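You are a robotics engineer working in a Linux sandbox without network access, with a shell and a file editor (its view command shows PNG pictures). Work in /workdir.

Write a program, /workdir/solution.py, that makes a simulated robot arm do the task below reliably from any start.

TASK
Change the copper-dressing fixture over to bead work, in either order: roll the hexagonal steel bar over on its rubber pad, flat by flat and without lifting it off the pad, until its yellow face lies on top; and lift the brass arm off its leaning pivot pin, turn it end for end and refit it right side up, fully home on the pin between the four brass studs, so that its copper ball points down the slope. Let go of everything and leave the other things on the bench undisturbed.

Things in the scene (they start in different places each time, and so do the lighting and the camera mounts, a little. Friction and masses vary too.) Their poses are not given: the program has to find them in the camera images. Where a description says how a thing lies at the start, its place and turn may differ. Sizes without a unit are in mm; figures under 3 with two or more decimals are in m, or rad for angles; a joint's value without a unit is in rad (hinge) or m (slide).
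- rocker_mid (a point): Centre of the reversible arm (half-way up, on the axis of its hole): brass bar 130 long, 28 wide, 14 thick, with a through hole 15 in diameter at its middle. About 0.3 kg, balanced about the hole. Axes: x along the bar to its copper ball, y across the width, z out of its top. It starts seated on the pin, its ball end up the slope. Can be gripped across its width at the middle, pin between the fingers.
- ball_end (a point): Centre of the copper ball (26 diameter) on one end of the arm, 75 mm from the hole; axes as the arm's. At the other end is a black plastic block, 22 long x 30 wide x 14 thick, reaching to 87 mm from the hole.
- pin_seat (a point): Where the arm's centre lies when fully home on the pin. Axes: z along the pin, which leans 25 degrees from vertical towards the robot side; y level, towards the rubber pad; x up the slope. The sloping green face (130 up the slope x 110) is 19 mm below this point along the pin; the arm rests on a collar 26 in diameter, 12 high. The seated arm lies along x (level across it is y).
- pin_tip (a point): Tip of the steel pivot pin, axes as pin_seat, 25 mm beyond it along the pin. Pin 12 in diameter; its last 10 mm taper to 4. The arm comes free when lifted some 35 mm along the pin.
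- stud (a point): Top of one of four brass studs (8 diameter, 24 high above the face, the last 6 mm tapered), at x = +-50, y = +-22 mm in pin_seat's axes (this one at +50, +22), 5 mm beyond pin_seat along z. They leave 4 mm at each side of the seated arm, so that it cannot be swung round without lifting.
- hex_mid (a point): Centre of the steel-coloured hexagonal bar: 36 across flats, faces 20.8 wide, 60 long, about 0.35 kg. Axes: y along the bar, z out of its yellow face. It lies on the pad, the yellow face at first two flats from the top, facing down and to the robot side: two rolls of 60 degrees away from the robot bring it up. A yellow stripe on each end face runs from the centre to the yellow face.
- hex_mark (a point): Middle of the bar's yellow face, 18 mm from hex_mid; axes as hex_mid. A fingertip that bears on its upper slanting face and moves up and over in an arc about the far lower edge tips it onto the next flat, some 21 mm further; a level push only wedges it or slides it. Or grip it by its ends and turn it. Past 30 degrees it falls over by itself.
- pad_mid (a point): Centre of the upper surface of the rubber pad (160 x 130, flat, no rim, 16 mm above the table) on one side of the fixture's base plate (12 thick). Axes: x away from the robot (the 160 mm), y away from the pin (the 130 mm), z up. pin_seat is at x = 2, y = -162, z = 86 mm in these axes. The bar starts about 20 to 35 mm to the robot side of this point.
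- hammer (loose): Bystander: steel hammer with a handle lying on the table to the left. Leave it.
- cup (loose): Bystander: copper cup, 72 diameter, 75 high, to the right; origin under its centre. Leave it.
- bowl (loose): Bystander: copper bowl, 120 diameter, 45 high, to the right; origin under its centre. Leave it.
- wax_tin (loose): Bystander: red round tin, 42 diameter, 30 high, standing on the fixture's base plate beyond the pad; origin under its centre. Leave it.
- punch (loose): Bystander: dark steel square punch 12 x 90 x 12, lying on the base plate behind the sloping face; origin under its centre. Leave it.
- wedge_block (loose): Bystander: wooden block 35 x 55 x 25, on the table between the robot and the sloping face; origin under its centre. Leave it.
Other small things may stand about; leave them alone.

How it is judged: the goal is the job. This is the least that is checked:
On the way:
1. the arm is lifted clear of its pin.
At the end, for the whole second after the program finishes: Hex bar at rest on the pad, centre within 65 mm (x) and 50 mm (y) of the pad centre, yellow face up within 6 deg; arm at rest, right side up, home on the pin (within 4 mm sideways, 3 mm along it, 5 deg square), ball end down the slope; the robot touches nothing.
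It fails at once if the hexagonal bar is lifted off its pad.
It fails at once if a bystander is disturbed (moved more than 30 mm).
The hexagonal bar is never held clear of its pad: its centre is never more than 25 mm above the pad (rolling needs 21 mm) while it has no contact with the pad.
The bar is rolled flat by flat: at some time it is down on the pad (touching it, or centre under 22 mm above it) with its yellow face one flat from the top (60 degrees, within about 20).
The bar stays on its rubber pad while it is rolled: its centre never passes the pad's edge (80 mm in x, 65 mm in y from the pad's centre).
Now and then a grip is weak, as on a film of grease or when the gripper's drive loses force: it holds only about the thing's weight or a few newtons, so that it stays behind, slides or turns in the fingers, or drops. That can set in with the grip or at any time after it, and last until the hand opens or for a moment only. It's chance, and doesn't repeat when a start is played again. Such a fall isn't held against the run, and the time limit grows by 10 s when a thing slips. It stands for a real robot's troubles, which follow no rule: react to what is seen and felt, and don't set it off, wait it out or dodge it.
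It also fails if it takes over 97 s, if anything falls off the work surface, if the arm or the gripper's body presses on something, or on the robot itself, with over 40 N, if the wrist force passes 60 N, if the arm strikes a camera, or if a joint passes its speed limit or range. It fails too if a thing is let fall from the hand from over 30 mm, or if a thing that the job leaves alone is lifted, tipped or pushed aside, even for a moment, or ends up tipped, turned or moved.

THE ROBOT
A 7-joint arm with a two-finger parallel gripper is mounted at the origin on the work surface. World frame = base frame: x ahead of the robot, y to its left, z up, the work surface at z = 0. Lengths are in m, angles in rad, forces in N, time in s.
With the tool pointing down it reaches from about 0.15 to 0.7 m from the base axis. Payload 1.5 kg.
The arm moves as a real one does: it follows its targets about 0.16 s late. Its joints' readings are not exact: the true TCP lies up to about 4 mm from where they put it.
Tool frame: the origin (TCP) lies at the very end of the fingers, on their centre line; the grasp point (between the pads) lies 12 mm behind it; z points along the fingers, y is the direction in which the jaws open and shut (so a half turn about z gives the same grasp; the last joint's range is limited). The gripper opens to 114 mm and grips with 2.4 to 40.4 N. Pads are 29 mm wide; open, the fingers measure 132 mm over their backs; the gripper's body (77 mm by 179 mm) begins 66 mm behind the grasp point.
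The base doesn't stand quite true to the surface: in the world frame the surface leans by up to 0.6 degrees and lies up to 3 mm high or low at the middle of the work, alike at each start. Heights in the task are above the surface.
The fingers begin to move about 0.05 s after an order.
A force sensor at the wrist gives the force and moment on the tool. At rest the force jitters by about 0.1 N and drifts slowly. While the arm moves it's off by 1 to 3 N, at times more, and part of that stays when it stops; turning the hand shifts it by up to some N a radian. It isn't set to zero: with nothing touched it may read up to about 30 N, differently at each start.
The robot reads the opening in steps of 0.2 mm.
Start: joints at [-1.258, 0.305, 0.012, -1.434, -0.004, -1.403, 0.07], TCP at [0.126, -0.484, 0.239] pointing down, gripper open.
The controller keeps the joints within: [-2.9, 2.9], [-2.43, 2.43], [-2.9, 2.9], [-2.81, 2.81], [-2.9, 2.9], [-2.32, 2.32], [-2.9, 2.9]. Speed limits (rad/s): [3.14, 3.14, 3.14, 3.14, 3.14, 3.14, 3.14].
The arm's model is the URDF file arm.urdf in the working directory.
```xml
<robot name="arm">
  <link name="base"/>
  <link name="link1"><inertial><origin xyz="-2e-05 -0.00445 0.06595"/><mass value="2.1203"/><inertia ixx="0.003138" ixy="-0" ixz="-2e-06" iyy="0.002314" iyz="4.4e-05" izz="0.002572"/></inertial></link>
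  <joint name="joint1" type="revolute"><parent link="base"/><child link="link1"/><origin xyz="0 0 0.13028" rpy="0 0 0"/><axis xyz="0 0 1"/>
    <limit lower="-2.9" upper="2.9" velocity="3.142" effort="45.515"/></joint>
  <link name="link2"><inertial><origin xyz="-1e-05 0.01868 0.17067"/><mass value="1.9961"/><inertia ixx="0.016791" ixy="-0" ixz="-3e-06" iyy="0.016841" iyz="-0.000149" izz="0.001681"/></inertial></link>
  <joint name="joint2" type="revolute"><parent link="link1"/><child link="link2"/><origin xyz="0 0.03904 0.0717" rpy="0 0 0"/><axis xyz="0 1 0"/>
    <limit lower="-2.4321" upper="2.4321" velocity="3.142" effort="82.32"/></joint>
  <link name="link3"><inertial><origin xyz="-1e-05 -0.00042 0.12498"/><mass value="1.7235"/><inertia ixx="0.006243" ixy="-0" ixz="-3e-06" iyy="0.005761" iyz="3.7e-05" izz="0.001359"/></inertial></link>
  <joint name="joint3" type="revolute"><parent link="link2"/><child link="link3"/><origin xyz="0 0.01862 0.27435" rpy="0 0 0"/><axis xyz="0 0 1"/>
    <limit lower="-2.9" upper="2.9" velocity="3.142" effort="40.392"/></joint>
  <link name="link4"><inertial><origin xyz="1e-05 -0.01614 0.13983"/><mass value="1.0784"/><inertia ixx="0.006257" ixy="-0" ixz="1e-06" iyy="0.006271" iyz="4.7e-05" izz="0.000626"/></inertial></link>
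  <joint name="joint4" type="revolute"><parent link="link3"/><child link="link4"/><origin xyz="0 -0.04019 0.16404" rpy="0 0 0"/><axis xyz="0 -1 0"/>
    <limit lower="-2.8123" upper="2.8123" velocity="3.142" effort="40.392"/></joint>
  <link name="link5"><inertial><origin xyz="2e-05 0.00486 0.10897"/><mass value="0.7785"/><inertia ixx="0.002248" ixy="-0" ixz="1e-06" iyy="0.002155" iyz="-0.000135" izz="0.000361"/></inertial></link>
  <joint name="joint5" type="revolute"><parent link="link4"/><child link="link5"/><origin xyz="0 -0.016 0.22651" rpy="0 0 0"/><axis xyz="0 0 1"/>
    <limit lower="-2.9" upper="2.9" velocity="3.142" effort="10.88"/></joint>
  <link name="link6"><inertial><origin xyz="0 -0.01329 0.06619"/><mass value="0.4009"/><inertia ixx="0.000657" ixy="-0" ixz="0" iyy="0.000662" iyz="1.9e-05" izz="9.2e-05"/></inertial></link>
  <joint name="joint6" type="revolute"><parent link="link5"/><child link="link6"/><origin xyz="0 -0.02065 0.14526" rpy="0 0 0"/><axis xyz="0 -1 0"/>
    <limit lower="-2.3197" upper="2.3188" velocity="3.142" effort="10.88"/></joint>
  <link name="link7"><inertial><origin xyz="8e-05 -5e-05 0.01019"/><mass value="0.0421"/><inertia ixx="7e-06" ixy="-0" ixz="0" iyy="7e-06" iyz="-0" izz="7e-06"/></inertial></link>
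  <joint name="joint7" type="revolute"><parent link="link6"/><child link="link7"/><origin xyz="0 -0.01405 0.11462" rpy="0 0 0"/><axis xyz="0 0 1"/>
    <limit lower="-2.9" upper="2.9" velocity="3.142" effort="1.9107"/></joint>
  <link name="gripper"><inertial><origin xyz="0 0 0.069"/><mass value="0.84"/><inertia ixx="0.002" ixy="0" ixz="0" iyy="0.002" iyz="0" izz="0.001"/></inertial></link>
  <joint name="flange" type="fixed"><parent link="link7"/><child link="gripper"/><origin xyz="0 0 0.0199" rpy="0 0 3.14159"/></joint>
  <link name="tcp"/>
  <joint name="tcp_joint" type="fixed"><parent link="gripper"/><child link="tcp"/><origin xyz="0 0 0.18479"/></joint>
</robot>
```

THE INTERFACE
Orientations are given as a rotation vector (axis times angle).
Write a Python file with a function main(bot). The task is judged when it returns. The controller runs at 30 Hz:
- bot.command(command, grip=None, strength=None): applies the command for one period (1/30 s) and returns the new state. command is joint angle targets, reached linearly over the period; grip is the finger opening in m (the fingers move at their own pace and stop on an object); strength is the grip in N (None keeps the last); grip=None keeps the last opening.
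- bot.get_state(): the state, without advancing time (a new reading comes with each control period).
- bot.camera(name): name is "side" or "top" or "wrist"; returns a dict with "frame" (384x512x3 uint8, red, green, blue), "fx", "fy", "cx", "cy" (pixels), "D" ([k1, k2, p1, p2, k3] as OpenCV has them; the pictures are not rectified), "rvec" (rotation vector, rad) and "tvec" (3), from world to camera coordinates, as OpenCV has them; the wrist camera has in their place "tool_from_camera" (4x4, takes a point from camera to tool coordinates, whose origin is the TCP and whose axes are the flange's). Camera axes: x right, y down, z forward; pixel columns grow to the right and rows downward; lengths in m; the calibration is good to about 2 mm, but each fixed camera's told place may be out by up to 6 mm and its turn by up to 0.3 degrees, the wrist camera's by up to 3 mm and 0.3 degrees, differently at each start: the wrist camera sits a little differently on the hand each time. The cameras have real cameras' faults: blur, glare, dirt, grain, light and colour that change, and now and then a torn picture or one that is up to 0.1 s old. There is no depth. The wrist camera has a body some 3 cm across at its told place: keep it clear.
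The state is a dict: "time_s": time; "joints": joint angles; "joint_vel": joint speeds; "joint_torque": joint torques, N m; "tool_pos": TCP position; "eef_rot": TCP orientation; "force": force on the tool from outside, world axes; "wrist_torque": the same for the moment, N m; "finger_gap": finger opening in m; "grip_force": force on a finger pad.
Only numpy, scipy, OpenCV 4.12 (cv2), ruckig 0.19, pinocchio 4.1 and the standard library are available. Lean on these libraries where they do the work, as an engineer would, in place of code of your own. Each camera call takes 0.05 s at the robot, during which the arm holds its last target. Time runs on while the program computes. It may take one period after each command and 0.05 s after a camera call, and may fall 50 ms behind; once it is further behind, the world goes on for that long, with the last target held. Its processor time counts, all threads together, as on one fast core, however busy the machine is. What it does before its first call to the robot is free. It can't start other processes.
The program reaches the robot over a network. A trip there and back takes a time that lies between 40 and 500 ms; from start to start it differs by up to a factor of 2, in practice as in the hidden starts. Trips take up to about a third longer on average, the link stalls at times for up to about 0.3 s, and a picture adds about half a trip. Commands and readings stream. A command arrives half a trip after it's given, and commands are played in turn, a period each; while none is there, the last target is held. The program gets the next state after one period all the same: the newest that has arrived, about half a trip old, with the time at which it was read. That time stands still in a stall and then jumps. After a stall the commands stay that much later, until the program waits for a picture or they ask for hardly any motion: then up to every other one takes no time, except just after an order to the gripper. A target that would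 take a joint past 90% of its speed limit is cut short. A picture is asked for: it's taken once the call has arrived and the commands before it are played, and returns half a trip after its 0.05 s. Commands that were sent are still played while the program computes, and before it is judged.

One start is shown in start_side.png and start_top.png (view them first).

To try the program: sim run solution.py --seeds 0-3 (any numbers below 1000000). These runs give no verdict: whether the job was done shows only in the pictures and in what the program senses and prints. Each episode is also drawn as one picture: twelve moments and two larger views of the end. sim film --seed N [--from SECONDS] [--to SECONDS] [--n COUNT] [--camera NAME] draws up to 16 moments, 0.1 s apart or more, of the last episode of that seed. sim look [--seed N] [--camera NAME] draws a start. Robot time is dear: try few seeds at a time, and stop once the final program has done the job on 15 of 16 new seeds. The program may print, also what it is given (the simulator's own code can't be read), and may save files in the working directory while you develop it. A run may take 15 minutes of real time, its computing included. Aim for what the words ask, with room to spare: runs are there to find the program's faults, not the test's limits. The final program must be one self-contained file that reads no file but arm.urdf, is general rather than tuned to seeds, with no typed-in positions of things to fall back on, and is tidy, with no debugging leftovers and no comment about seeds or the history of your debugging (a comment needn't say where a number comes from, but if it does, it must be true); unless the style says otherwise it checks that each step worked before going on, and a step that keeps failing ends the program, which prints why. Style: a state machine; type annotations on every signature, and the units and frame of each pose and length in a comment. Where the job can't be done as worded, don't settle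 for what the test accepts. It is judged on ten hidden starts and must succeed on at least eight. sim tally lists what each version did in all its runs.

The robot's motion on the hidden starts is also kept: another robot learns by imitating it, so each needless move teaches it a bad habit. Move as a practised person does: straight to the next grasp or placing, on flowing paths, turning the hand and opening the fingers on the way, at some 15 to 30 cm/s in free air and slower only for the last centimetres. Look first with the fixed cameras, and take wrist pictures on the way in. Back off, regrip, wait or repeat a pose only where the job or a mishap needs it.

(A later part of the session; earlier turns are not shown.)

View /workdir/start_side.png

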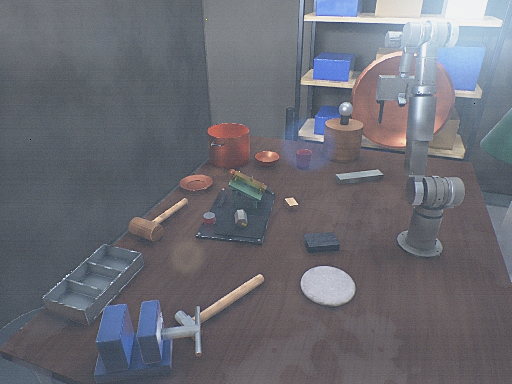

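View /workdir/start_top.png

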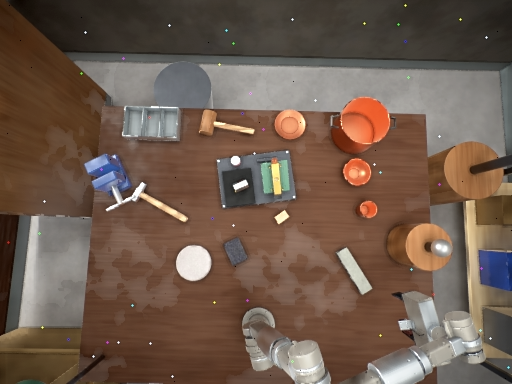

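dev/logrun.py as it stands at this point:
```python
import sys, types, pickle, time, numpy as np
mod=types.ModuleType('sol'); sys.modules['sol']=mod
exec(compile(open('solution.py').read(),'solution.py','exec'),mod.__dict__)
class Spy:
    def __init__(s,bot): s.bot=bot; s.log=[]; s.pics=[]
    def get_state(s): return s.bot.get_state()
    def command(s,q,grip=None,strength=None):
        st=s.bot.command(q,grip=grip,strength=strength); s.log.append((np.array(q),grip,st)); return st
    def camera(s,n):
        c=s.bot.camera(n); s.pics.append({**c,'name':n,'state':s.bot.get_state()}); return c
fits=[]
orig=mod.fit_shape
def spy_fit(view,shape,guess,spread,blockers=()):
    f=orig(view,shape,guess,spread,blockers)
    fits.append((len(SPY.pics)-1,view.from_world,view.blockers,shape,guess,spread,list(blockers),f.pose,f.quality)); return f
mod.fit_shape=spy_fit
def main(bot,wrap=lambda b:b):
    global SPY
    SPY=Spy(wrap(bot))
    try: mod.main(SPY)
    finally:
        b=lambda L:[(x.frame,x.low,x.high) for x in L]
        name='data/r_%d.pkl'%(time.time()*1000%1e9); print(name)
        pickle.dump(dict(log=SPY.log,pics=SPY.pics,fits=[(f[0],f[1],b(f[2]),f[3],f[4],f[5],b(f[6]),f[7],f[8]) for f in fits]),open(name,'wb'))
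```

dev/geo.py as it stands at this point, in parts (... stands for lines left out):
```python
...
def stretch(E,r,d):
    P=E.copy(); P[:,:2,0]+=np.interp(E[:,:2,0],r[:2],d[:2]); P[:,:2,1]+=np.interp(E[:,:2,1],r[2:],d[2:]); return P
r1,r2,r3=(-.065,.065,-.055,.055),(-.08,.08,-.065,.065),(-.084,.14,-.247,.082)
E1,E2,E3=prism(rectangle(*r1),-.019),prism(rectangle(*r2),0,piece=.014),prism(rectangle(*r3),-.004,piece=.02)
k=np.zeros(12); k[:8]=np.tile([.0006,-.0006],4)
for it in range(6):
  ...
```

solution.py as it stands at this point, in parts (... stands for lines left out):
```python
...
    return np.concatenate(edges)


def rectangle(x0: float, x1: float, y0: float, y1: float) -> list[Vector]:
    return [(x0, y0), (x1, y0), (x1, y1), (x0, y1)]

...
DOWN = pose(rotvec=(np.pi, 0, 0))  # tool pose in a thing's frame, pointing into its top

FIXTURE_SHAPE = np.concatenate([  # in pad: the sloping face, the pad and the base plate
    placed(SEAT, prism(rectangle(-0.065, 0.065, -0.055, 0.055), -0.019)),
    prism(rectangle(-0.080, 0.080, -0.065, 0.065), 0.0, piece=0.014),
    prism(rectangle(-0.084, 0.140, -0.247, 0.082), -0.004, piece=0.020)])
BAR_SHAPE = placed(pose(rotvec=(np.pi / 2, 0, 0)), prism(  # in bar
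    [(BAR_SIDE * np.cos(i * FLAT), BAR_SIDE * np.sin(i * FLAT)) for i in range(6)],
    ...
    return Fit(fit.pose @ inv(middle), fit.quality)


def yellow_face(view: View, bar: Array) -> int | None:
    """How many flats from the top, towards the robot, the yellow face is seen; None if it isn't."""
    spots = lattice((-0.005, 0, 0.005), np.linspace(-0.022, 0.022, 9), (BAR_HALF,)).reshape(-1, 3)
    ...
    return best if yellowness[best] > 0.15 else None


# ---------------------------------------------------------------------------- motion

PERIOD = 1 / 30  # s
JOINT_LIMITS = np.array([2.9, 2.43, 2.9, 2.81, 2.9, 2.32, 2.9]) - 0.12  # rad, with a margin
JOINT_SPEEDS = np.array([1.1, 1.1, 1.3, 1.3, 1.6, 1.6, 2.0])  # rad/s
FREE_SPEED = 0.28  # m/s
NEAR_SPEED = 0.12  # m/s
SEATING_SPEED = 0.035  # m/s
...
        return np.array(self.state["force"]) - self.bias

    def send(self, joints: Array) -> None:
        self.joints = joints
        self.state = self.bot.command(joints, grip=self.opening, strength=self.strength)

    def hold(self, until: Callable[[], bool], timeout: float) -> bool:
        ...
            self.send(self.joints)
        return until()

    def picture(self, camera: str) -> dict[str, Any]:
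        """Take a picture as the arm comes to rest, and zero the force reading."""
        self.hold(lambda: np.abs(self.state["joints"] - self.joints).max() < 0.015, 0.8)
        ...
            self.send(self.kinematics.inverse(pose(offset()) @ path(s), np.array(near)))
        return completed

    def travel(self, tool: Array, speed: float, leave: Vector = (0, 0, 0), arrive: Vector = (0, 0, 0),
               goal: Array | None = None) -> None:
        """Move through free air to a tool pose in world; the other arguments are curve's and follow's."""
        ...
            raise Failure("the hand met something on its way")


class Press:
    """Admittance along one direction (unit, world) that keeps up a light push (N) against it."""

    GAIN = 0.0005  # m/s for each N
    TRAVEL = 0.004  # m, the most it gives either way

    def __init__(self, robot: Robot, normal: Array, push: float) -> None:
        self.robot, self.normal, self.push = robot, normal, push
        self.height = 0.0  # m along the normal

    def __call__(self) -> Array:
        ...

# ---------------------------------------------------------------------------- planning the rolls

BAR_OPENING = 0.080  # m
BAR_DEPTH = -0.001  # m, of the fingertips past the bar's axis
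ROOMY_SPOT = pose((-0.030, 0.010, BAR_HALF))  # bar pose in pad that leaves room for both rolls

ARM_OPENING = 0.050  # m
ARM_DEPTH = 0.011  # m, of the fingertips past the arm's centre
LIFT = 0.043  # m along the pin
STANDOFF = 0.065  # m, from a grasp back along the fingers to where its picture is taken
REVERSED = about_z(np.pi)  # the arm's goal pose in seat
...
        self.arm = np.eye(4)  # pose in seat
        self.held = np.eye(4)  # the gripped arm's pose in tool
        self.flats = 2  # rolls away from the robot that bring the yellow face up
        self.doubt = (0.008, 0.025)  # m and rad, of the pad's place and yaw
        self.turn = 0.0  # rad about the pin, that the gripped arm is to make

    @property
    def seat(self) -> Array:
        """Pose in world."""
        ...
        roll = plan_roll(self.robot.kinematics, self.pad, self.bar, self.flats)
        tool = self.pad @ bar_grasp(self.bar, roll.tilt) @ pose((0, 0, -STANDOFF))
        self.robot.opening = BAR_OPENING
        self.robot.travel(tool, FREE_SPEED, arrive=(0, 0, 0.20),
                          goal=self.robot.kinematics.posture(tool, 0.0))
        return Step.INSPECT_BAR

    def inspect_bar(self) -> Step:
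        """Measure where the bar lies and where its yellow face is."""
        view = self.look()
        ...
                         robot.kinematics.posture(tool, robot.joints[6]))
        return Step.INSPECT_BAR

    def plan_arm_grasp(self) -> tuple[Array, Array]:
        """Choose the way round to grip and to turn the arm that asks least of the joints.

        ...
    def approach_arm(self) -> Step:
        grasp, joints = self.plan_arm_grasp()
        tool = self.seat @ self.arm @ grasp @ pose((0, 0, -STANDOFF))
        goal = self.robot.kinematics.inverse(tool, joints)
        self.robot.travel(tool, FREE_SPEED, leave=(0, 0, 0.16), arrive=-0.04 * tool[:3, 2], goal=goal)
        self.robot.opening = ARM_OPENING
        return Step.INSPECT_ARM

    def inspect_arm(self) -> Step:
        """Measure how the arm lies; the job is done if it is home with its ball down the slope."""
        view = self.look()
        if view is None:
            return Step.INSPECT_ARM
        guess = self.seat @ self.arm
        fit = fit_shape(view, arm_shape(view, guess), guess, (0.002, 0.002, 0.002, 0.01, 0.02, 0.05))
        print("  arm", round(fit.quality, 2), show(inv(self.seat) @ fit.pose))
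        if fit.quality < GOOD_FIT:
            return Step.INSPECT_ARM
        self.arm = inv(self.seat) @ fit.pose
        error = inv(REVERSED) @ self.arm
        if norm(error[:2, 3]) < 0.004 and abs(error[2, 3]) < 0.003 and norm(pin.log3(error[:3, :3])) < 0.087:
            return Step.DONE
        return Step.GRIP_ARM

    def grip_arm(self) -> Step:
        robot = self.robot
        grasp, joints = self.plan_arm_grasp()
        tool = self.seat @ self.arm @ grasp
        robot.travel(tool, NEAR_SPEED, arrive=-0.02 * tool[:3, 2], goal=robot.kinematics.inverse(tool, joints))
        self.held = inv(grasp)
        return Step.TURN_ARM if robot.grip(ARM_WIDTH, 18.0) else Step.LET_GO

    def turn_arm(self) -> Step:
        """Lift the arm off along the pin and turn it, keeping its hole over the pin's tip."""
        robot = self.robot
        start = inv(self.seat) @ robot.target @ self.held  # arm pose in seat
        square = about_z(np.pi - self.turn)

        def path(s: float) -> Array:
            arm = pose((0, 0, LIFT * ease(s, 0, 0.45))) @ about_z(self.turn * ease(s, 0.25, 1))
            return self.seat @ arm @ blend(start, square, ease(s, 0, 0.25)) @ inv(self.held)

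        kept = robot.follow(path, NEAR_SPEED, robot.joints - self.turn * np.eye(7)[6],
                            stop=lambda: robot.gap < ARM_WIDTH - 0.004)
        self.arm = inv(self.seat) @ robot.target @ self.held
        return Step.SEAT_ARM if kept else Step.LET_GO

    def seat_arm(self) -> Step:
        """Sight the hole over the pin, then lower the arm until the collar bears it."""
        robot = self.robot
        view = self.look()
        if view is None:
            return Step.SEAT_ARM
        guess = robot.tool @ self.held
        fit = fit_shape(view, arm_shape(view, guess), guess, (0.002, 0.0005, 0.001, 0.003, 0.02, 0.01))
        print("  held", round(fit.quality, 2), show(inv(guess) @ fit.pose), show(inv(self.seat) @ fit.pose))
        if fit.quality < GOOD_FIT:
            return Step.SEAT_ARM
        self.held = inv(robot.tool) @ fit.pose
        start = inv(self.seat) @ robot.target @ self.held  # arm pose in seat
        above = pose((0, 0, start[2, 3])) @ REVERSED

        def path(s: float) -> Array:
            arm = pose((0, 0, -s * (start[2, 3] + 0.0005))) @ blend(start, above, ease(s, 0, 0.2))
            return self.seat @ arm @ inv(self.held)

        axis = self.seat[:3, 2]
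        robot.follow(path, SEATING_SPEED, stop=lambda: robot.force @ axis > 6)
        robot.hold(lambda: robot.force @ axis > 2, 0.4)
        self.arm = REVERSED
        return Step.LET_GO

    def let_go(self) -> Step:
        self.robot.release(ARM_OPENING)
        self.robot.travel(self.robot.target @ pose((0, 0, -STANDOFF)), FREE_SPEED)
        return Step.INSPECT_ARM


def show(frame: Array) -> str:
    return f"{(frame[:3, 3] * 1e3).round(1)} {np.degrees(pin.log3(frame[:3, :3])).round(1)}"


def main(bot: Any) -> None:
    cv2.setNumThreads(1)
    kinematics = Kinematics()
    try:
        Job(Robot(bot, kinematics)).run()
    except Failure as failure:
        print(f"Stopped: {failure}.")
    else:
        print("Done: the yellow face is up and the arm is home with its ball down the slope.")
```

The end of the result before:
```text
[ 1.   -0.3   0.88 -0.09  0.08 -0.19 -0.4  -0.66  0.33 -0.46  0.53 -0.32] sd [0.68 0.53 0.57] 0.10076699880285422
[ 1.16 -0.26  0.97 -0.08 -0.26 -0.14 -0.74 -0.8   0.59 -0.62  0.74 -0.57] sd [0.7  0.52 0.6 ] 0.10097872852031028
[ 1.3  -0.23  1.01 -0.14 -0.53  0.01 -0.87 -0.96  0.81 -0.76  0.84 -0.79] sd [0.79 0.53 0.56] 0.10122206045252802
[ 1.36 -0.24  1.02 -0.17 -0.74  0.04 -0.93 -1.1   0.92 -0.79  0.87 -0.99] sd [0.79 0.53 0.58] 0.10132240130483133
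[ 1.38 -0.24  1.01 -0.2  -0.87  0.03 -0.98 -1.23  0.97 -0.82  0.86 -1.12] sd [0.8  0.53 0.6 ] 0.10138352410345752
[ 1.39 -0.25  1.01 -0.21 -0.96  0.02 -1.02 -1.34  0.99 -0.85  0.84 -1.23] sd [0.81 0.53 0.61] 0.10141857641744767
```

```bash
cd /workdir; python - <<'E'
s=open('solution.py').read()
s=s.replace('''def rectangle(''','''def slab(outline: Sequence[Vector], top: float, bottom: float, piece: float) -> Array:
    """Silhouette of a dark, flat prism (m): the top edges of its far sides, the foot of its near ones."""
    far, near = prism(outline, top, piece=piece), prism(outline, bottom, piece=piece)
    far[:, 2:], near[:, 2:] = -far[:, 2:3], near[:, 2:3]
    return np.concatenate([far, near])


def rectangle(''')
s=s.replace("prism(rectangle(-0.065, 0.065, -0.055, 0.055), -0.019)),","prism(rectangle(-0.0643, 0.0643, -0.0544, 0.0544), -0.019)),")
s=s.replace("prism(rectangle(-0.080, 0.080, -0.065, 0.065), 0.0, piece=0.014),","slab(rectangle(-0.080, 0.080, -0.065, 0.065), 0.0, -0.004, 0.014),")
s=s.replace("prism(rectangle(-0.084, 0.140, -0.247, 0.082), -0.004, piece=0.020)])","slab(rectangle(-0.083, 0.1395, -0.246, 0.0815), -0.004, -0.016, 0.020)])")
open('solution.py','w').write(s)
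s=open('dev/geo.py').read()
s=s.replace("prism(rectangle(*r2),0,piece=.014),prism(rectangle(*r3),-.004,piece=.02)","slab(rectangle(*r2),0,-.004,.014),slab(rectangle(*r3),-.004,-.016,.02)")
s+='''
for v,pad,A,i,q in items:
    seat=pad@SEAT; b=fit_shape(v,arm_shape(v,seat@A),seat@A,(.003,.003,.003,.003,.003,.03)); print(i,round(q,2),seat[:3,3]*1e3,(inv(seat)@b.pose)[:3,3]*1e3)
'''
open('dev/geo.py','w').write(s)
E
python dev/geo.py
```

```text
[ 1.14 -0.35  1.   -0.15  0.11 -0.26  0.23 -0.64  0.46 -0.49  0.64 -0.27] sd [0.74 0.54 0.59] 0.10113551983403704
[ 1.33 -0.33  1.1  -0.13 -0.22 -0.13 -0.02 -0.71  0.7  -0.67  0.96 -0.43] sd [0.76 0.55 0.61] 0.10137598037409845
[ 1.4  -0.35  1.15 -0.14 -0.46 -0.1  -0.22 -0.79  0.83 -0.74  1.13 -0.56] sd [0.78 0.56 0.64] 0.10151224436088117
[ 1.46 -0.29  1.19 -0.17 -0.63 -0.09 -0.32 -0.86  0.9  -0.76  1.19 -0.66] sd [0.82 0.56 0.66] 0.10158593516004355
[ 1.48 -0.23  1.19 -0.19 -0.79 -0.1  -0.38 -0.93  0.96 -0.77  1.21 -0.74] sd [0.79 0.56 0.67] 0.10169196569008161
[ 1.49 -0.22  1.19 -0.2  -0.91 -0.1  -0.41 -0.98  0.99 -0.79  1.22 -0.8 ] sd [0.79 0.56 0.68] 0.10171931335524304
1 0.81 [629.17 -70.61 101.42] [-1.52  0.1   1.43]
4 0.77 [630.12 -70.95 101.87] [-1.84 -0.42  0.54]
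5 0.84 [628.82 -71.06 101.37] [-2.54 -0.2  -0.32]
6 0.76 [627.75 -69.33 101.42] [-1.27 -0.91 -0.56]
1 0.78 [ 595.22 -141.66  101.83] [-2.46 -0.88  0.11]
4 0.74 [ 595.38 -144.94   99.97] [-1.48  1.73  2.41]
5 0.78 [ 594.41 -143.    101.74] [-2.33  0.16  0.38]
6 0.77 [ 593.4  -141.25  101.4 ] [-1.41 -0.95  0.15]
1 0.71 [644.16 -68.51 101.62] [-1.69  0.11  1.27]
4 0.62 [645.14 -70.28 101.26] [-1.69  0.39  1.64]
5 0.6 [643.54 -69.72 101.83] [-2.41 -0.03 -0.02]
6 0.64 [644.18 -68.11  99.86] [-2.2  -0.45  1.45]
1 0.79 [640.32  -5.61  99.61] [0.72 1.17 5.18]
4 0.72 [641.83  -6.58 100.25] [-0.04  0.45  2.15]
5 0.79 [640.12  -6.64  99.12] [-1.48  0.36  2.36]
6 0.82 [641.66  -4.73  99.48] [-1.66 -0.66  0.44]
6 0.76 [640.02  -6.99  96.22] [-0.75 -0.05  4.73]
8 0.76 [639.19  -6.25  98.25] [-0.5   0.66  3.35]
10 0.77 [639.74  -6.12  98.06] [-0.72  0.14  3.73]
```

```bash
cd /workdir; python - <<'E'
s=open('solution.py').read()
def between(a,b,new):
    global s
    i=s.index(a); j=s.index(b,i); s=s[:i]+new+s[j:]
def rep(a,b):
    global s
    assert a in s,a
    s=s.replace(a,b)
between("def yellow_face(","# ---------------------------------------------------------------------------- motion",'''def yellow_face(view: View, bar: Array, expected: int) -> int:
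    """How many flats from the top, towards the robot, the yellow face of a bar (pose in world) lies.

    A face that is hidden or burnt out to white says nothing; the expected answer then stands.
    """
    spots = lattice((-0.005, 0, 0.005), np.linspace(-0.022, 0.022, 9), (BAR_HALF,)).reshape(-1, 3)
    scores = {flats: -2.0 * abs(flats - expected) for flats in (-1, 0, 1, 2)}
    for flats in (-1, 0, 1):
        face = bar @ about_y(-flats * FLAT)  # in world, z out of the face
        eye = apply(inv(face), view.eye) - (0, 0, BAR_HALF)
        points = apply(face, spots)
        points = points[view.sees(points)]
        if eye[2] < 0.3 * norm(eye) or len(points) < 9:
            continue
        red, green, blue = view.colours(view.project(points)).T
        yellowness = np.median((np.minimum(red, green) - blue - np.abs(red - green) / 2) / (red + 20))
        trust = np.clip((245 - np.median(blue)) / 40, 0, 1)
        print("  yellow", flats, round(float(yellowness), 2), round(float(trust), 2), np.median([red, green, blue], 1).round())
        scores[flats] += trust * np.clip((yellowness - 0.09) / 0.03, -3, 6)
    return max(scores, key=scores.get)


def looks_like_arm(view: View, arm: Array) -> bool:
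    """Whether the colours fit an arm pose in world: brass along the bar, copper at the ball's end."""
    def colour(points: Array) -> Array:
        points = apply(arm, points.reshape(-1, 3))
        points = points[view.sees(points)]
        return np.median(view.colours(view.project(points)), 0) if len(points) else np.zeros(3)

    across = (-0.006, 0, 0.006)
    halves = [colour(lattice(side * np.linspace(0.02, 0.06, 6), across, (0.007,))) for side in (-1, 1)]
    ball, block = (colour(lattice(side * np.array([0.070, 0.075, 0.080]), across, (0.007,))) for side in (1, -1))
    return all(red > green - 5 for red, green, _ in halves) and ball[0] - ball[2] > block[0] - block[2]


def find_arm_on_pin(view: View, seat: Array, expected: float) -> Fit:
    """Arm pose in world, if it is on the pin: at about an expected angle (rad), or failing that at any."""
    def attempt(angle: float, height: float, play: float) -> Fit:
        guess = seat @ pose((-0.001, 0, height), (0, 0, angle))
        fit = fit_shape(view, arm_shape(view, guess), guess, (0.0012, 0.001, 0.0007, play / 8, play / 8, play))
        return Fit(fit.pose, fit.quality * looks_like_arm(view, fit.pose))

    def heights(angle: float) -> list[float]:
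        """Where the arm can rest (m along the pin): on the collar, or aslant on the studs."""
        off_line = np.degrees(np.arcsin(abs(np.sin(angle))))
        return [0.0] * int(off_line < 1 or off_line > 40) + [0.012] * int(1 < off_line < 50)

    fits = [attempt(expected, height, 0.04) for height in heights(expected)]
    if max(fit.quality for fit in fits) < 0.6:
        fits += [attempt(angle, height, 0.1) for angle in np.radians(np.arange(0, 360, 12))
                 if looks_like_arm(view, seat @ about_z(angle)) for height in heights(angle)]
    return max(fits, key=lambda fit: fit.quality)


''')
rep("FREE_SPEED =","JOINT_DRAG = np.array([2.0, 1.8, 2.3, 3.5, 1.2, 1.5, 1.2]) * 1e-3  # rad that friction holds a joint back\nFREE_SPEED =")
rep('''        self.joints = joints
        self.state = self.bot.command(joints, grip''','''        lead = JOINT_DRAG * np.tanh((joints - self.joints) / PERIOD / 0.03)
        self.joints = joints
        self.state = self.bot.command(joints + lead, grip''')
rep('''    def picture(self''','''    def catch_up(self) -> None:
        """Let the arm, which runs late, finish the move it was given."""
        for _ in range(6):
            self.send(self.joints)

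    def picture(self''')
rep("BAR_OPENING = 0.080","BAR_OPENING = 0.084")
rep("LIFT = 0.043","LIFT = 0.041")
between("    def inspect_bar(","    def plan_arm_grasp(",'''    def measure_bar(self, view: View) -> bool:
        """Update where the bar lies and where its yellow face is; False if the picture doesn't show it."""
        fit = fit_shape(view, BAR_SHAPE, self.pad @ self.bar, (0.008, 0.004, 0.0005, 0, 0, 0.06))
        print("  bar", round(fit.quality, 2), show(inv(self.pad) @ fit.pose), show(inv(self.pad @ self.bar) @ fit.pose))
        if fit.quality < GOOD_FIT:
            return False
        bar = inv(self.pad) @ fit.pose
        if self.rolled:
            shortfall = round(-(inv(self.bar) @ bar)[0, 3] / BAR_SIDE)
            self.flats = yellow_face(view, fit.pose, self.flats + shortfall)
        self.bar = bar
        return True

    def inspect_bar(self) -> Step:
        view = self.look()
        if view is None or not self.measure_bar(view):
            return Step.INSPECT_BAR
        return Step.ROLL_BAR if self.flats else Step.APPROACH_ARM

    def roll_bar(self) -> Step:
        """Grip the bar by its ends and tip it onto the next flat, bearing down lightly all the way."""
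        robot = self.robot
        roll = plan_roll(robot.kinematics, self.pad, self.bar, self.flats)
        grasp = self.pad @ bar_grasp(self.bar, roll.tilt)
        print("  roll", round(np.degrees(roll.tilt)), show(inv(self.bar) @ roll.start), roll.flats)
        away = norm(robot.target[:3, 3] - grasp[:3, 3])
        robot.travel(grasp, NEAR_SPEED, arrive=-0.3 * away * grasp[:3, 2])
        if not robot.grip(BAR_LENGTH, 35.0):
            robot.release(BAR_OPENING)
            return Step.INSPECT_BAR
        press = Press(robot, self.pad[:3, 2])

        def sliding(s: float) -> Array:
            return self.pad @ bar_grasp(blend(self.bar, roll.start, s), roll.tilt)

        def rolling(s: float) -> Array:
            return self.pad @ bar_grasp(roll.start @ tipped(s * roll.flats * FLAT), roll.tilt)

        for path, push, needed in ((sliding, 3.0, not np.allclose(self.bar, roll.start)), (rolling, 5.0, roll.flats)):
            press.push = push
            if needed and not robot.follow(path, 0.05, robot.posture(path(1)), 0.65,
                                           lambda: norm(robot.force) > 35, press):
                break
        robot.catch_up()
        carried = inv(self.pad) @ robot.tool @ inv(bar_grasp(np.eye(4), roll.tilt + roll.flats * FLAT))
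        robot.release(BAR_OPENING)
        self.bar = pose((*carried[:2, 3], BAR_HALF), (0, 0, heading(carried)))
        self.flats -= roll.flats
        self.rolled |= bool(roll.flats)
        if self.flats:
            tilt = plan_roll(robot.kinematics, self.pad, self.bar, self.flats).tilt
            robot.travel(self.pad @ bar_grasp(self.bar, tilt), NEAR_SPEED, (0, 0, 0.006), (0, 0, 0.006))
        return Step.INSPECT_BAR

''')
rep("        self.doubt = (0.008","        self.rolled = False  # whether the bar may have left its first flat\n        self.doubt = (0.008")
between("    def travel(","class Press",'''    def posture(self, tool: Array) -> Array | None:
        """Relaxed joint angles (rad) for a tool pose in world, without winding the last joint round."""
        return self.kinematics.posture(tool, self.joints[6])

    def travel(self, tool: Array, speed: float, leave: Vector = (0, 0, 0), arrive: Vector = (0, 0, 0),
               goal: Array | None = None) -> None:
        """Move through free air to a tool pose in world, ending relaxed or in a goal posture (rad)."""
        path = curve(self.target, tool, leave, arrive)
        if not self.follow(path, speed, self.posture(tool) if goal is None else goal,
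                           stop=lambda: norm(self.force) > 20):
            raise Failure("the hand met something on its way")


''')
rep('''    def __init__(self, robot: Robot, normal: Array, push: float) -> None:
        self.robot, self.normal, self.push = robot, normal, push
        self.height = 0.0  # m along the normal''','''    def __init__(self, robot: Robot, normal: Array) -> None:
        self.robot, self.normal = robot, normal
        self.push = 0.0  # N
        self.height = -0.0005  # m along the normal''')
between("    def inspect_arm(","def show(",'''    def inspect_arm(self) -> Step:
        """Measure how the arm lies; the job is done if it is home and the yellow face is still up."""
        view = self.look()
        if view is None:
            return Step.INSPECT_ARM
        fit = find_arm_on_pin(view, self.seat, heading(self.arm))
        print("  arm", round(fit.quality, 2), show(inv(self.seat) @ fit.pose))
        if fit.quality < GOOD_FIT:
            return Step.INSPECT_ARM
        self.arm = inv(self.seat) @ fit.pose
        error = inv(REVERSED) @ self.arm
        if norm(error[:2, 3]) > 0.004 or error[2, 3] > 0.003 or norm(pin.log3(error[:3, :3])) > np.radians(4):
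            return Step.GRIP_ARM
        self.measure_bar(view)
        return Step.APPROACH_BAR if self.flats else Step.DONE

    def grip_arm(self) -> Step:
        robot = self.robot
        grasp, joints = self.plan_arm_grasp()
        tool = self.seat @ self.arm @ grasp
        robot.travel(tool, NEAR_SPEED, arrive=-0.02 * tool[:3, 2], goal=joints)
        self.held = inv(grasp)
        return Step.TURN_ARM if robot.grip(ARM_WIDTH, 18.0) else Step.LET_GO

    def lost_arm(self) -> bool:
        return self.robot.gap < ARM_WIDTH - 0.004

    def turn_arm(self) -> Step:
        """Lift the arm off along the pin and turn it, keeping its hole over the pin's tip."""
        robot = self.robot
        square = about_z(np.pi - self.turn)  # arm pose in seat, from which the turn ends at the goal

        def path(s: float) -> Array:
            lifted = pose((0, 0, LIFT * ease(s, 0, 0.45))) @ about_z(self.turn * ease(s, 0.25, 1))
            return self.seat @ lifted @ blend(self.arm, square, ease(s, 0, 0.25)) @ inv(self.held)

        robot.follow(path, NEAR_SPEED, robot.joints - self.turn * np.eye(7)[6],
                     stop=lambda: self.lost_arm() or norm(robot.force) > 25)
        self.arm = inv(self.seat) @ robot.target @ self.held
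        self.depth = self.arm[2, 3]
        return Step.LET_GO if self.lost_arm() else Step.SEAT_ARM

    def seat_arm(self) -> Step:
        """Sight the hole over the pin, then lower the arm until the collar bears it."""
        robot = self.robot
        view = self.look()
        if self.lost_arm():
            return Step.LET_GO
        if view is None:
            return Step.SEAT_ARM
        guess = robot.tool @ self.held
        shape = arm_shape(view, guess)
        fit = fit_shape(view, shape, guess, (0.002, 0.0005, 0.0003, 0, 0.004, 0.008))
        slipped = fit_shape(view, shape, guess, (0.005, 0.0005, 0.006, 0, 0.12, 0.008))
        print("  held", round(fit.quality, 2), show(inv(guess) @ fit.pose), show(inv(self.seat) @ fit.pose), round(slipped.quality, 2), show(inv(guess) @ slipped.pose))
        if slipped.quality > fit.quality + 0.1:
            fit = slipped
            self.depth += (inv(guess) @ fit.pose)[2, 3]
        if fit.quality < GOOD_FIT:
            return Step.SEAT_ARM
        self.held = inv(robot.tool) @ fit.pose
        start = inv(self.seat) @ robot.target @ self.held  # arm pose in seat
        turned = abs(heading(inv(start) @ REVERSED)) < 0.3
        self.arm = REVERSED if turned else about_z(heading(start))
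        above = pose((0, 0, start[2, 3])) @ self.arm
        axis = self.seat[:3, 2]
        top = robot.target

        def path(s: float) -> Array:
            arm = pose((0, 0, -s * (self.depth + 0.0005))) @ blend(start, above, ease(s, 0, 0.2))
            return self.seat @ arm @ inv(self.held)

        robot.follow(path, SEATING_SPEED, stop=lambda: self.lost_arm() or robot.force @ axis > 6)
        robot.catch_up()
        left = self.depth - axis @ (top - robot.tool)[:3, 3]
        print("  left", round(left * 1e3, 1), robot.force.round(1))
        if left > 0.022 and not self.lost_arm():  # it has landed on the pin's tip
            robot.follow(curve(robot.target, top), NEAR_SPEED)
            return Step.SEAT_ARM
        return Step.LET_GO

    def let_go(self) -> Step:
        """Open, and draw back along the pin to where the whole arm can be seen."""
        robot = self.robot
        robot.release(ARM_OPENING)
        rise = STANDOFF - ARM_DEPTH - apply(inv(self.seat), robot.target[:3, 3])[2]
        robot.travel(pose(rise * self.seat[:3, 2]) @ robot.target, FREE_SPEED, goal=robot.joints)
        return Step.INSPECT_ARM


''')
rep("        self.turn = 0.0  # rad about the pin, that the gripped arm is to make\n","        self.turn = 0.0  # rad about the pin, that the gripped arm is to make\n        self.depth = 0.0  # m along the pin, from the lifted arm down to its seat\n")
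rep("""        goal = self.robot.kinematics.inverse(tool, joints)
        self.robot.travel(tool, FREE_SPEED, leave=(0, 0, 0.16), arrive=-0.04 * tool[:3, 2], goal=goal)
        self.robot.opening = ARM_OPENING
""","""        self.robot.travel(tool, FREE_SPEED, leave=(0, 0, 0.16), arrive=-0.04 * tool[:3, 2], goal=joints)
        self.robot.opening, self.doubt = ARM_OPENING, (0.003, 0.01)
""")
rep("""        self.robot.travel(tool, FREE_SPEED, arrive=(0, 0, 0.20),
                          goal=self.robot.kinematics.posture(tool, 0.0))""","""        self.robot.travel(tool, FREE_SPEED, arrive=(0, 0, 0.20), goal=self.robot.kinematics.posture(tool, 0.0))""")
open('solution.py','w').write(s)
E
timeout 1500 sim run dev/logrun.py --seeds 0-3; python dev/show.py -4 -3 -2 -1
```

View /workdir/pics/c.png

```text
seed 0: ran (28.62 s, 0.12 s of it while the program computed)
  peaks (forces smoothed over 0.04 s; joint_speed as a share of its limit): {'wrist_N': 18.58, 'joint_speed': 0.64}
  printed:
      0.0 s  SURVEY
      top 0.85 0.9 0.87 [624.9  20.8  16. ] [  0.  -0. -10.] [ 16. -10.  18.] [0. 0. 9.] [ 1.3  1.4 -0.6] [-0.  0. -0.]
      0.5 s  APPROACH_BAR
      4.0 s  INSPECT_BAR
      fixture 0.78 [-2.7 -5.3 -2.6] [-0.5  0.4 -0.4]
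      bar 0.69 [ 12.1 -10.7  18.1] [-0.   0.  10.5] [-4.  -0.1  0.1] [-0.   0.   1.5]
      4.5 s  ROLL_BAR
      roll -40 [-9.4  7.  -0. ] [-0.  -0.  -2.6] 1
     12.0 s  INSPECT_BAR
      fixture 0.75 [0.4 0.3 0.9] [-0.  -0.1  0. ]
      bar 0.7 [23.5 -3.8 18.4] [0.  0.  7.9] [ 0.2 -0.1  0.4] [ 0.   0.  -0.1]
      yellow 0 0.0 0.0 [255. 255. 255.]
      yellow 1 0.15 0.78 [255. 255. 214.]
     12.6 s  ROLL_BAR
      roll -45 [0. 0. 0.] [ 0. -0.  0.] 1
     16.4 s  INSPECT_BAR
      fixture 0.66 [ 0.4 -0.2  1.8] [-0.1 -0.  -0.5]
      bar 0.71 [43.9 -0.8 18.4] [-0.   0.   8.6] [-3.6  0.5  0.4] [-0.  0.  1.]
      yellow -1 -0.04 1.0 [175. 161. 161.]
      yellow 0 0.03 0.0 [255. 255. 248.]
     16.7 s  APPROACH_ARM
     18.6 s  INSPECT_ARM
      fixture 0.75 [-2.1  0.4  1.2] [-0.3  0.5  0. ]
      arm 0.76 [-2.3 -0.3  0.1] [ 0.1 -0.2  0.3]
     19.1 s  GRIP_ARM
     20.7 s  TURN_ARM
     23.1 s  SEAT_ARM
      fixture 0.68 [-0.6  0.4  0.9] [-0.1  0.   0.1]
      held 0.59 [2.3 0.1 0. ] [-0. -0. -0.] [-1.8 -0.7 40.3] [ 1.000e-01 -1.000e-01  1.798e+02] 0.64 [ 2.1 -0.2  1.9] [-0.  -0.3  0. ]
      left 1.3 [-0.1  0.3  0.3]
     25.5 s  LET_GO
     26.6 s  INSPECT_ARM
      fixture 0.67 [-0.6  0.2  0.6] [-0.4  0.1 -0.3]
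      arm 0.66 [-1.4  0.1  0.5] [ 0.000e+00 -1.000e-01 -1.794e+02]
      bar 0.55 [43.9 -1.8 18.6] [-0.  -0.   8.7] [-0.2 -0.9  0.2] [-0.   0.   0.1]
      yellow 0 0.08 0.3 [255. 255. 233.]
      yellow 1 -0.01 0.43 [229. 229. 228.]
    Done: the yellow face is up and the arm is home with its ball down the slope.
    data/r_225879063.pkl
seed 1: ran (34.09 s, 0.21 s of it while the program computed)
  peaks (forces smoothed over 0.04 s; joint_speed as a share of its limit): {'wrist_N': 19.58, 'joint_speed': 0.64}
  printed:
      0.0 s  SURVEY
      top 0.81 0.92 0.88 [626.3 165.6  16. ] [0.  0.  2.3] [ 12. -12.  18.] [ 0.  0. 27.] [-1.5  0.8  0.3] [-0. -0.  0.]
      0.6 s  APPROACH_BAR
      4.5 s  INSPECT_BAR
      fixture 0.84 [  4.4 -12.2  -5.1] [-0.3 -0.1 -0. ]
      bar 0.54 [  9.7 -11.   17.8] [ 0.   0.  24.9] [-1.6  1.9 -0.2] [ 0.  -0.  -2.1]
      4.9 s  ROLL_BAR
      roll 0 [-27.2  35.8   0.2] [ -0.   -0.  -24.9] 0
     10.1 s  INSPECT_BAR
      fixture 0.84 [0.  2.2 0.1] [-0.4 -0.2  0.3]
      bar 0.63 [-29.6   3.4  17.3] [ 0.   0.  -1.7] [-6.1  7.2 -0.7] [-0. -0. -1.]
     10.7 s  ROLL_BAR
      roll -40 [0. 0. 0.] [-0. -0.  0.] 1
     16.9 s  INSPECT_BAR
      fixture 0.85 [ 0.6 -0.5  0.9] [-0.1 -0.1  0.1]
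      bar 0.66 [-7.9  1.  18. ] [-0.  -0.  -2.3] [ 1.7 -1.2  0. ] [-0.  -0.  -0.4]
      yellow 0 -0.01 0.0 [254. 255. 255.]
      yellow 1 0.48 1.0 [112. 103.  34.]
     17.5 s  ROLL_BAR
      roll -45 [ 0. -0.  0.] [-0. -0. -0.] 1
     21.7 s  INSPECT_BAR
      fixture 0.57 [-0.2  0.9  1. ] [0.2 0.  0.2]
      bar 0.62 [12.2 -0.7 17.7] [ 0.  -0.  -2.9] [ 0.1 -1.3 -0.3] [-0.   0.  -0.6]
      yellow -1 0.0 0.0 [255. 255. 255.]
      yellow 0 0.33 1.0 [255. 255. 164.]
     22.0 s  APPROACH_ARM
     23.9 s  INSPECT_ARM
      fixture 0.77 [-2.7 -1.6 -2.3] [-0.1  0.4 -0.3]
      arm 0.78 [-0.3  0.3  0.5] [ 0.   0.1 -0. ]
     24.5 s  GRIP_ARM
     26.1 s  TURN_ARM
     28.5 s  SEAT_ARM
      fixture 0.75 [3.7 2.  0.7] [-0.   0.1  0.2]
      held 0.68 [1.3 0.1 0.3] [ 0.  -0.1  0.1] [-6. -2. 40.] [  0.3  -0.  179.9] 0.73 [ 1.4 -0.1  2.1] [-0.   0.9  0.2]
      left 0.7 [-6.3  0.3  5. ]
     31.1 s  LET_GO
     32.2 s  INSPECT_ARM
      fixture 0.79 [-1.2 -0.  -0.1] [-0.   0.1  0. ]
      arm 0.75 [-2.2 -0.   1.7] [-1.000e-01  1.000e-01  1.797e+02]
      bar 0.72 [12.2 -0.  17.7] [-0.  -0.  -2.6] [-0.   0.6  0. ] [-0.  -0.   0.4]
      yellow 0 0.43 1.0 [255. 253. 133.]
      yellow 1 -0.03 1.0 [69. 47. 42.]
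    Done: the yellow face is up and the arm is home with its ball down the slope.
    data/r_225875889.pkl
seed 2: ran (28.76 s, 0.17 s of it while the program computed)
  peaks (forces smoothed over 0.04 s; joint_speed as a share of its limit): {'wrist_N': 21.73, 'joint_speed': 0.64}
  printed:
      0.0 s  SURVEY
      top 0.81 0.92 0.93 [673.8  93.   16. ] [ 0.  -0.  -9.5] [-46.  -8.  18.] [0. 0. 9.] [0.8 1.4 1.3] [-0.   0.1  0.1]
      0.6 s  APPROACH_BAR
      4.5 s  INSPECT_BAR
      fixture 0.64 [-5.5 -3.4  1. ] [-0.5  0.1  0.4]
      bar 0.82 [-45.6  -9.2  17.8] [-0.   0.   7.9] [ 0.2 -1.3 -0.2] [-0.   0.  -1.1]
      5.0 s  ROLL_BAR
      roll -40 [0. 0. 0.] [ 0. -0.  0.] 1
     11.8 s  INSPECT_BAR
      fixture 0.56 [ 0.6 -0.2  1.1] [-0.2  0.1 -0.3]
      bar 0.65 [-25.2  -7.1  17.6] [-0.   0.   7.8] [-1.2 -1.2 -0.4] [-0.  -0.   0.1]
      yellow 0 -0.08 0.0 [233. 243. 248.]
      yellow 1 0.07 1.0 [205. 201. 186.]
     12.4 s  ROLL_BAR
      roll -45 [0. 0. 0.] [-0. -0. -0.] 1
     16.2 s  INSPECT_BAR
      fixture 0.55 [ 0.5  0.5 -0.8] [ 0.4 -0.1  0.2]
      bar 0.76 [-4.5 -3.9 17.8] [-0.   0.   7.4] [-0.8 -0.6 -0.2] [-0.  -0.  -0.3]
      yellow -1 -0.01 1.0 [127. 118. 115.]
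      yellow 0 0.31 1.0 [255. 228. 132.]
     16.5 s  APPROACH_ARM
     18.5 s  INSPECT_ARM
      fixture 0.6 [-1.7  0.2 -0.9] [-0.5  0.1  0.1]
      arm 0.83 [-1.9 -0.5  0.5] [ 0.  -0.1  0.1]
     19.3 s  GRIP_ARM
     20.9 s  TURN_ARM
     23.3 s  SEAT_ARM
      fixture 0.54 [ 1.1  0.7 -0.8] [0.  0.  0.3]
      held 0.71 [ 1.6 -0.1  0.1] [ 0.  -0.1  0. ] [-2.5 -0.6 41.9] [1.000e-01 1.000e-01 1.798e+02] 0.71 [ 1.5 -0.1 -0.2] [ 0.  -0.9 -0.1]
      left 0.6 [-3.5  0.8  4.4]
     25.8 s  LET_GO
     26.9 s  INSPECT_ARM
      fixture 0.6 [-0.4 -0.6  0. ] [ 0.  -0.2 -0.1]
      arm 0.81 [-2.7 -0.2  1.6] [ 1.000e-01 -1.000e-01 -1.797e+02]
      bar 0.71 [-4.4 -3.5 18.2] [0. 0. 7.] [0.1 0.4 0.4] [ 0.  -0.  -0.4]
      yellow 0 0.28 1.0 [183. 157.  88.]
      yellow 1 0.01 1.0 [109. 104. 101.]
    Done: the yellow face is up and the arm is home with its ball down the slope.
    data/r_225867162.pkl
seed 3: ran (27.21 s, 0.13 s of it while the program computed)
  peaks (forces smoothed over 0.04 s; joint_speed as a share of its limit): {'wrist_N': 21.24, 'joint_speed': 0.64}
  printed:
      0.0 s  SURVEY
      top 0.84 0.92 0.92 [620.3  90.4  16. ] [0.  0.  2.9] [ 8.  8. 18.] [ 0. -0.  0.] [ 0.5 -0.3 -1.1] [-0.  0.  0.]
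      0.5 s  APPROACH_BAR
      4.3 s  INSPECT_BAR
      fixture 0.75 [-2.7 -0.3 -2.3] [-0.8  0.2 -0.6]
      bar 0.87 [ 8.1  8.9 18.3] [-0.  -0.  -1.2] [0.1 0.9 0.3] [ 0.  -0.  -1.2]
      4.7 s  ROLL_BAR
      roll -40 [0. 0. 0.] [0. 0. 0.] 1
     11.3 s  INSPECT_BAR
      fixture 0.75 [ 1.5 -2.2  0.7] [ 0.   0.2 -0.1]
      bar 0.77 [28.8  8.8 18.3] [-0.   0.  -1.3] [-0.4 -0.   0.3] [-0.   0.   0.3]
      yellow 0 -0.04 0.0 [249. 240. 245.]
      yellow 1 0.34 1.0 [235. 191.  80.]
     11.8 s  ROLL_BAR
      roll -45 [0. 0. 0.] [ 0. -0.  0.] 1
     15.6 s  INSPECT_BAR
      fixture 0.45 [1.2 3.  0.2] [ 0.1 -0.  -0.1]
      bar 0.74 [50.3  7.  18. ] [ 0.  -0.  -1.5] [ 0.2 -2.7 -0. ] [0.  0.  0.3]
      yellow -1 -0.04 1.0 [162. 137. 126.]
      yellow 0 0.34 1.0 [255. 239. 135.]
     15.8 s  APPROACH_ARM
     17.8 s  INSPECT_ARM
      fixture 0.83 [-1.5 -1.2  1.9] [-0.6  0.6  0.2]
      arm 0.86 [-3.  -0.1 -0.5] [ 0.  -0.2  0. ]
     18.2 s  GRIP_ARM
     19.7 s  TURN_ARM
     22.1 s  SEAT_ARM
      fixture 0.66 [ 0.5  2.1 -1.7] [-0.2 -0.3  0.2]
      held 0.75 [ 2.1 -0.1  0. ] [-0.  -0.1  0.1] [-2.9 -2.2 42.2] [  0.7  -0.2 179.7] 0.78 [ 1.4 -0.4  1. ] [-0.  -2.6 -0.2]
      left -0.3 [-2.6 -0.7  0.8]
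     24.5 s  LET_GO
     25.5 s  INSPECT_ARM
      fixture 0.65 [-0.4 -0.1  0.2] [-0.   0.1  0. ]
      arm 0.78 [-3.4 -0.1  1.7] [ 1.0e-01 -1.0e-01 -1.8e+02]
      bar 0.67 [51.5  8.4 18. ] [-0.  -0.  -1.8] [1.2 1.4 0. ] [-0.  -0.  -0.3]
      yellow 0 0.44 1.0 [255. 242. 117.]
      yellow 1 -0.03 1.0 [136. 120. 118.]
    Done: the yellow face is up and the arm is home with its ball down the slope.
    data/r_225864586.pkl
seed 0 drawn, picture: /workdir/pics/film_11_0.png
seed 1 drawn, picture: /workdir/pics/film_11_1.png
seed 2 drawn, picture: /workdir/pics/film_11_2.png
seed 3 drawn, picture: /workdir/pics/film_11_3.png
4 run
```

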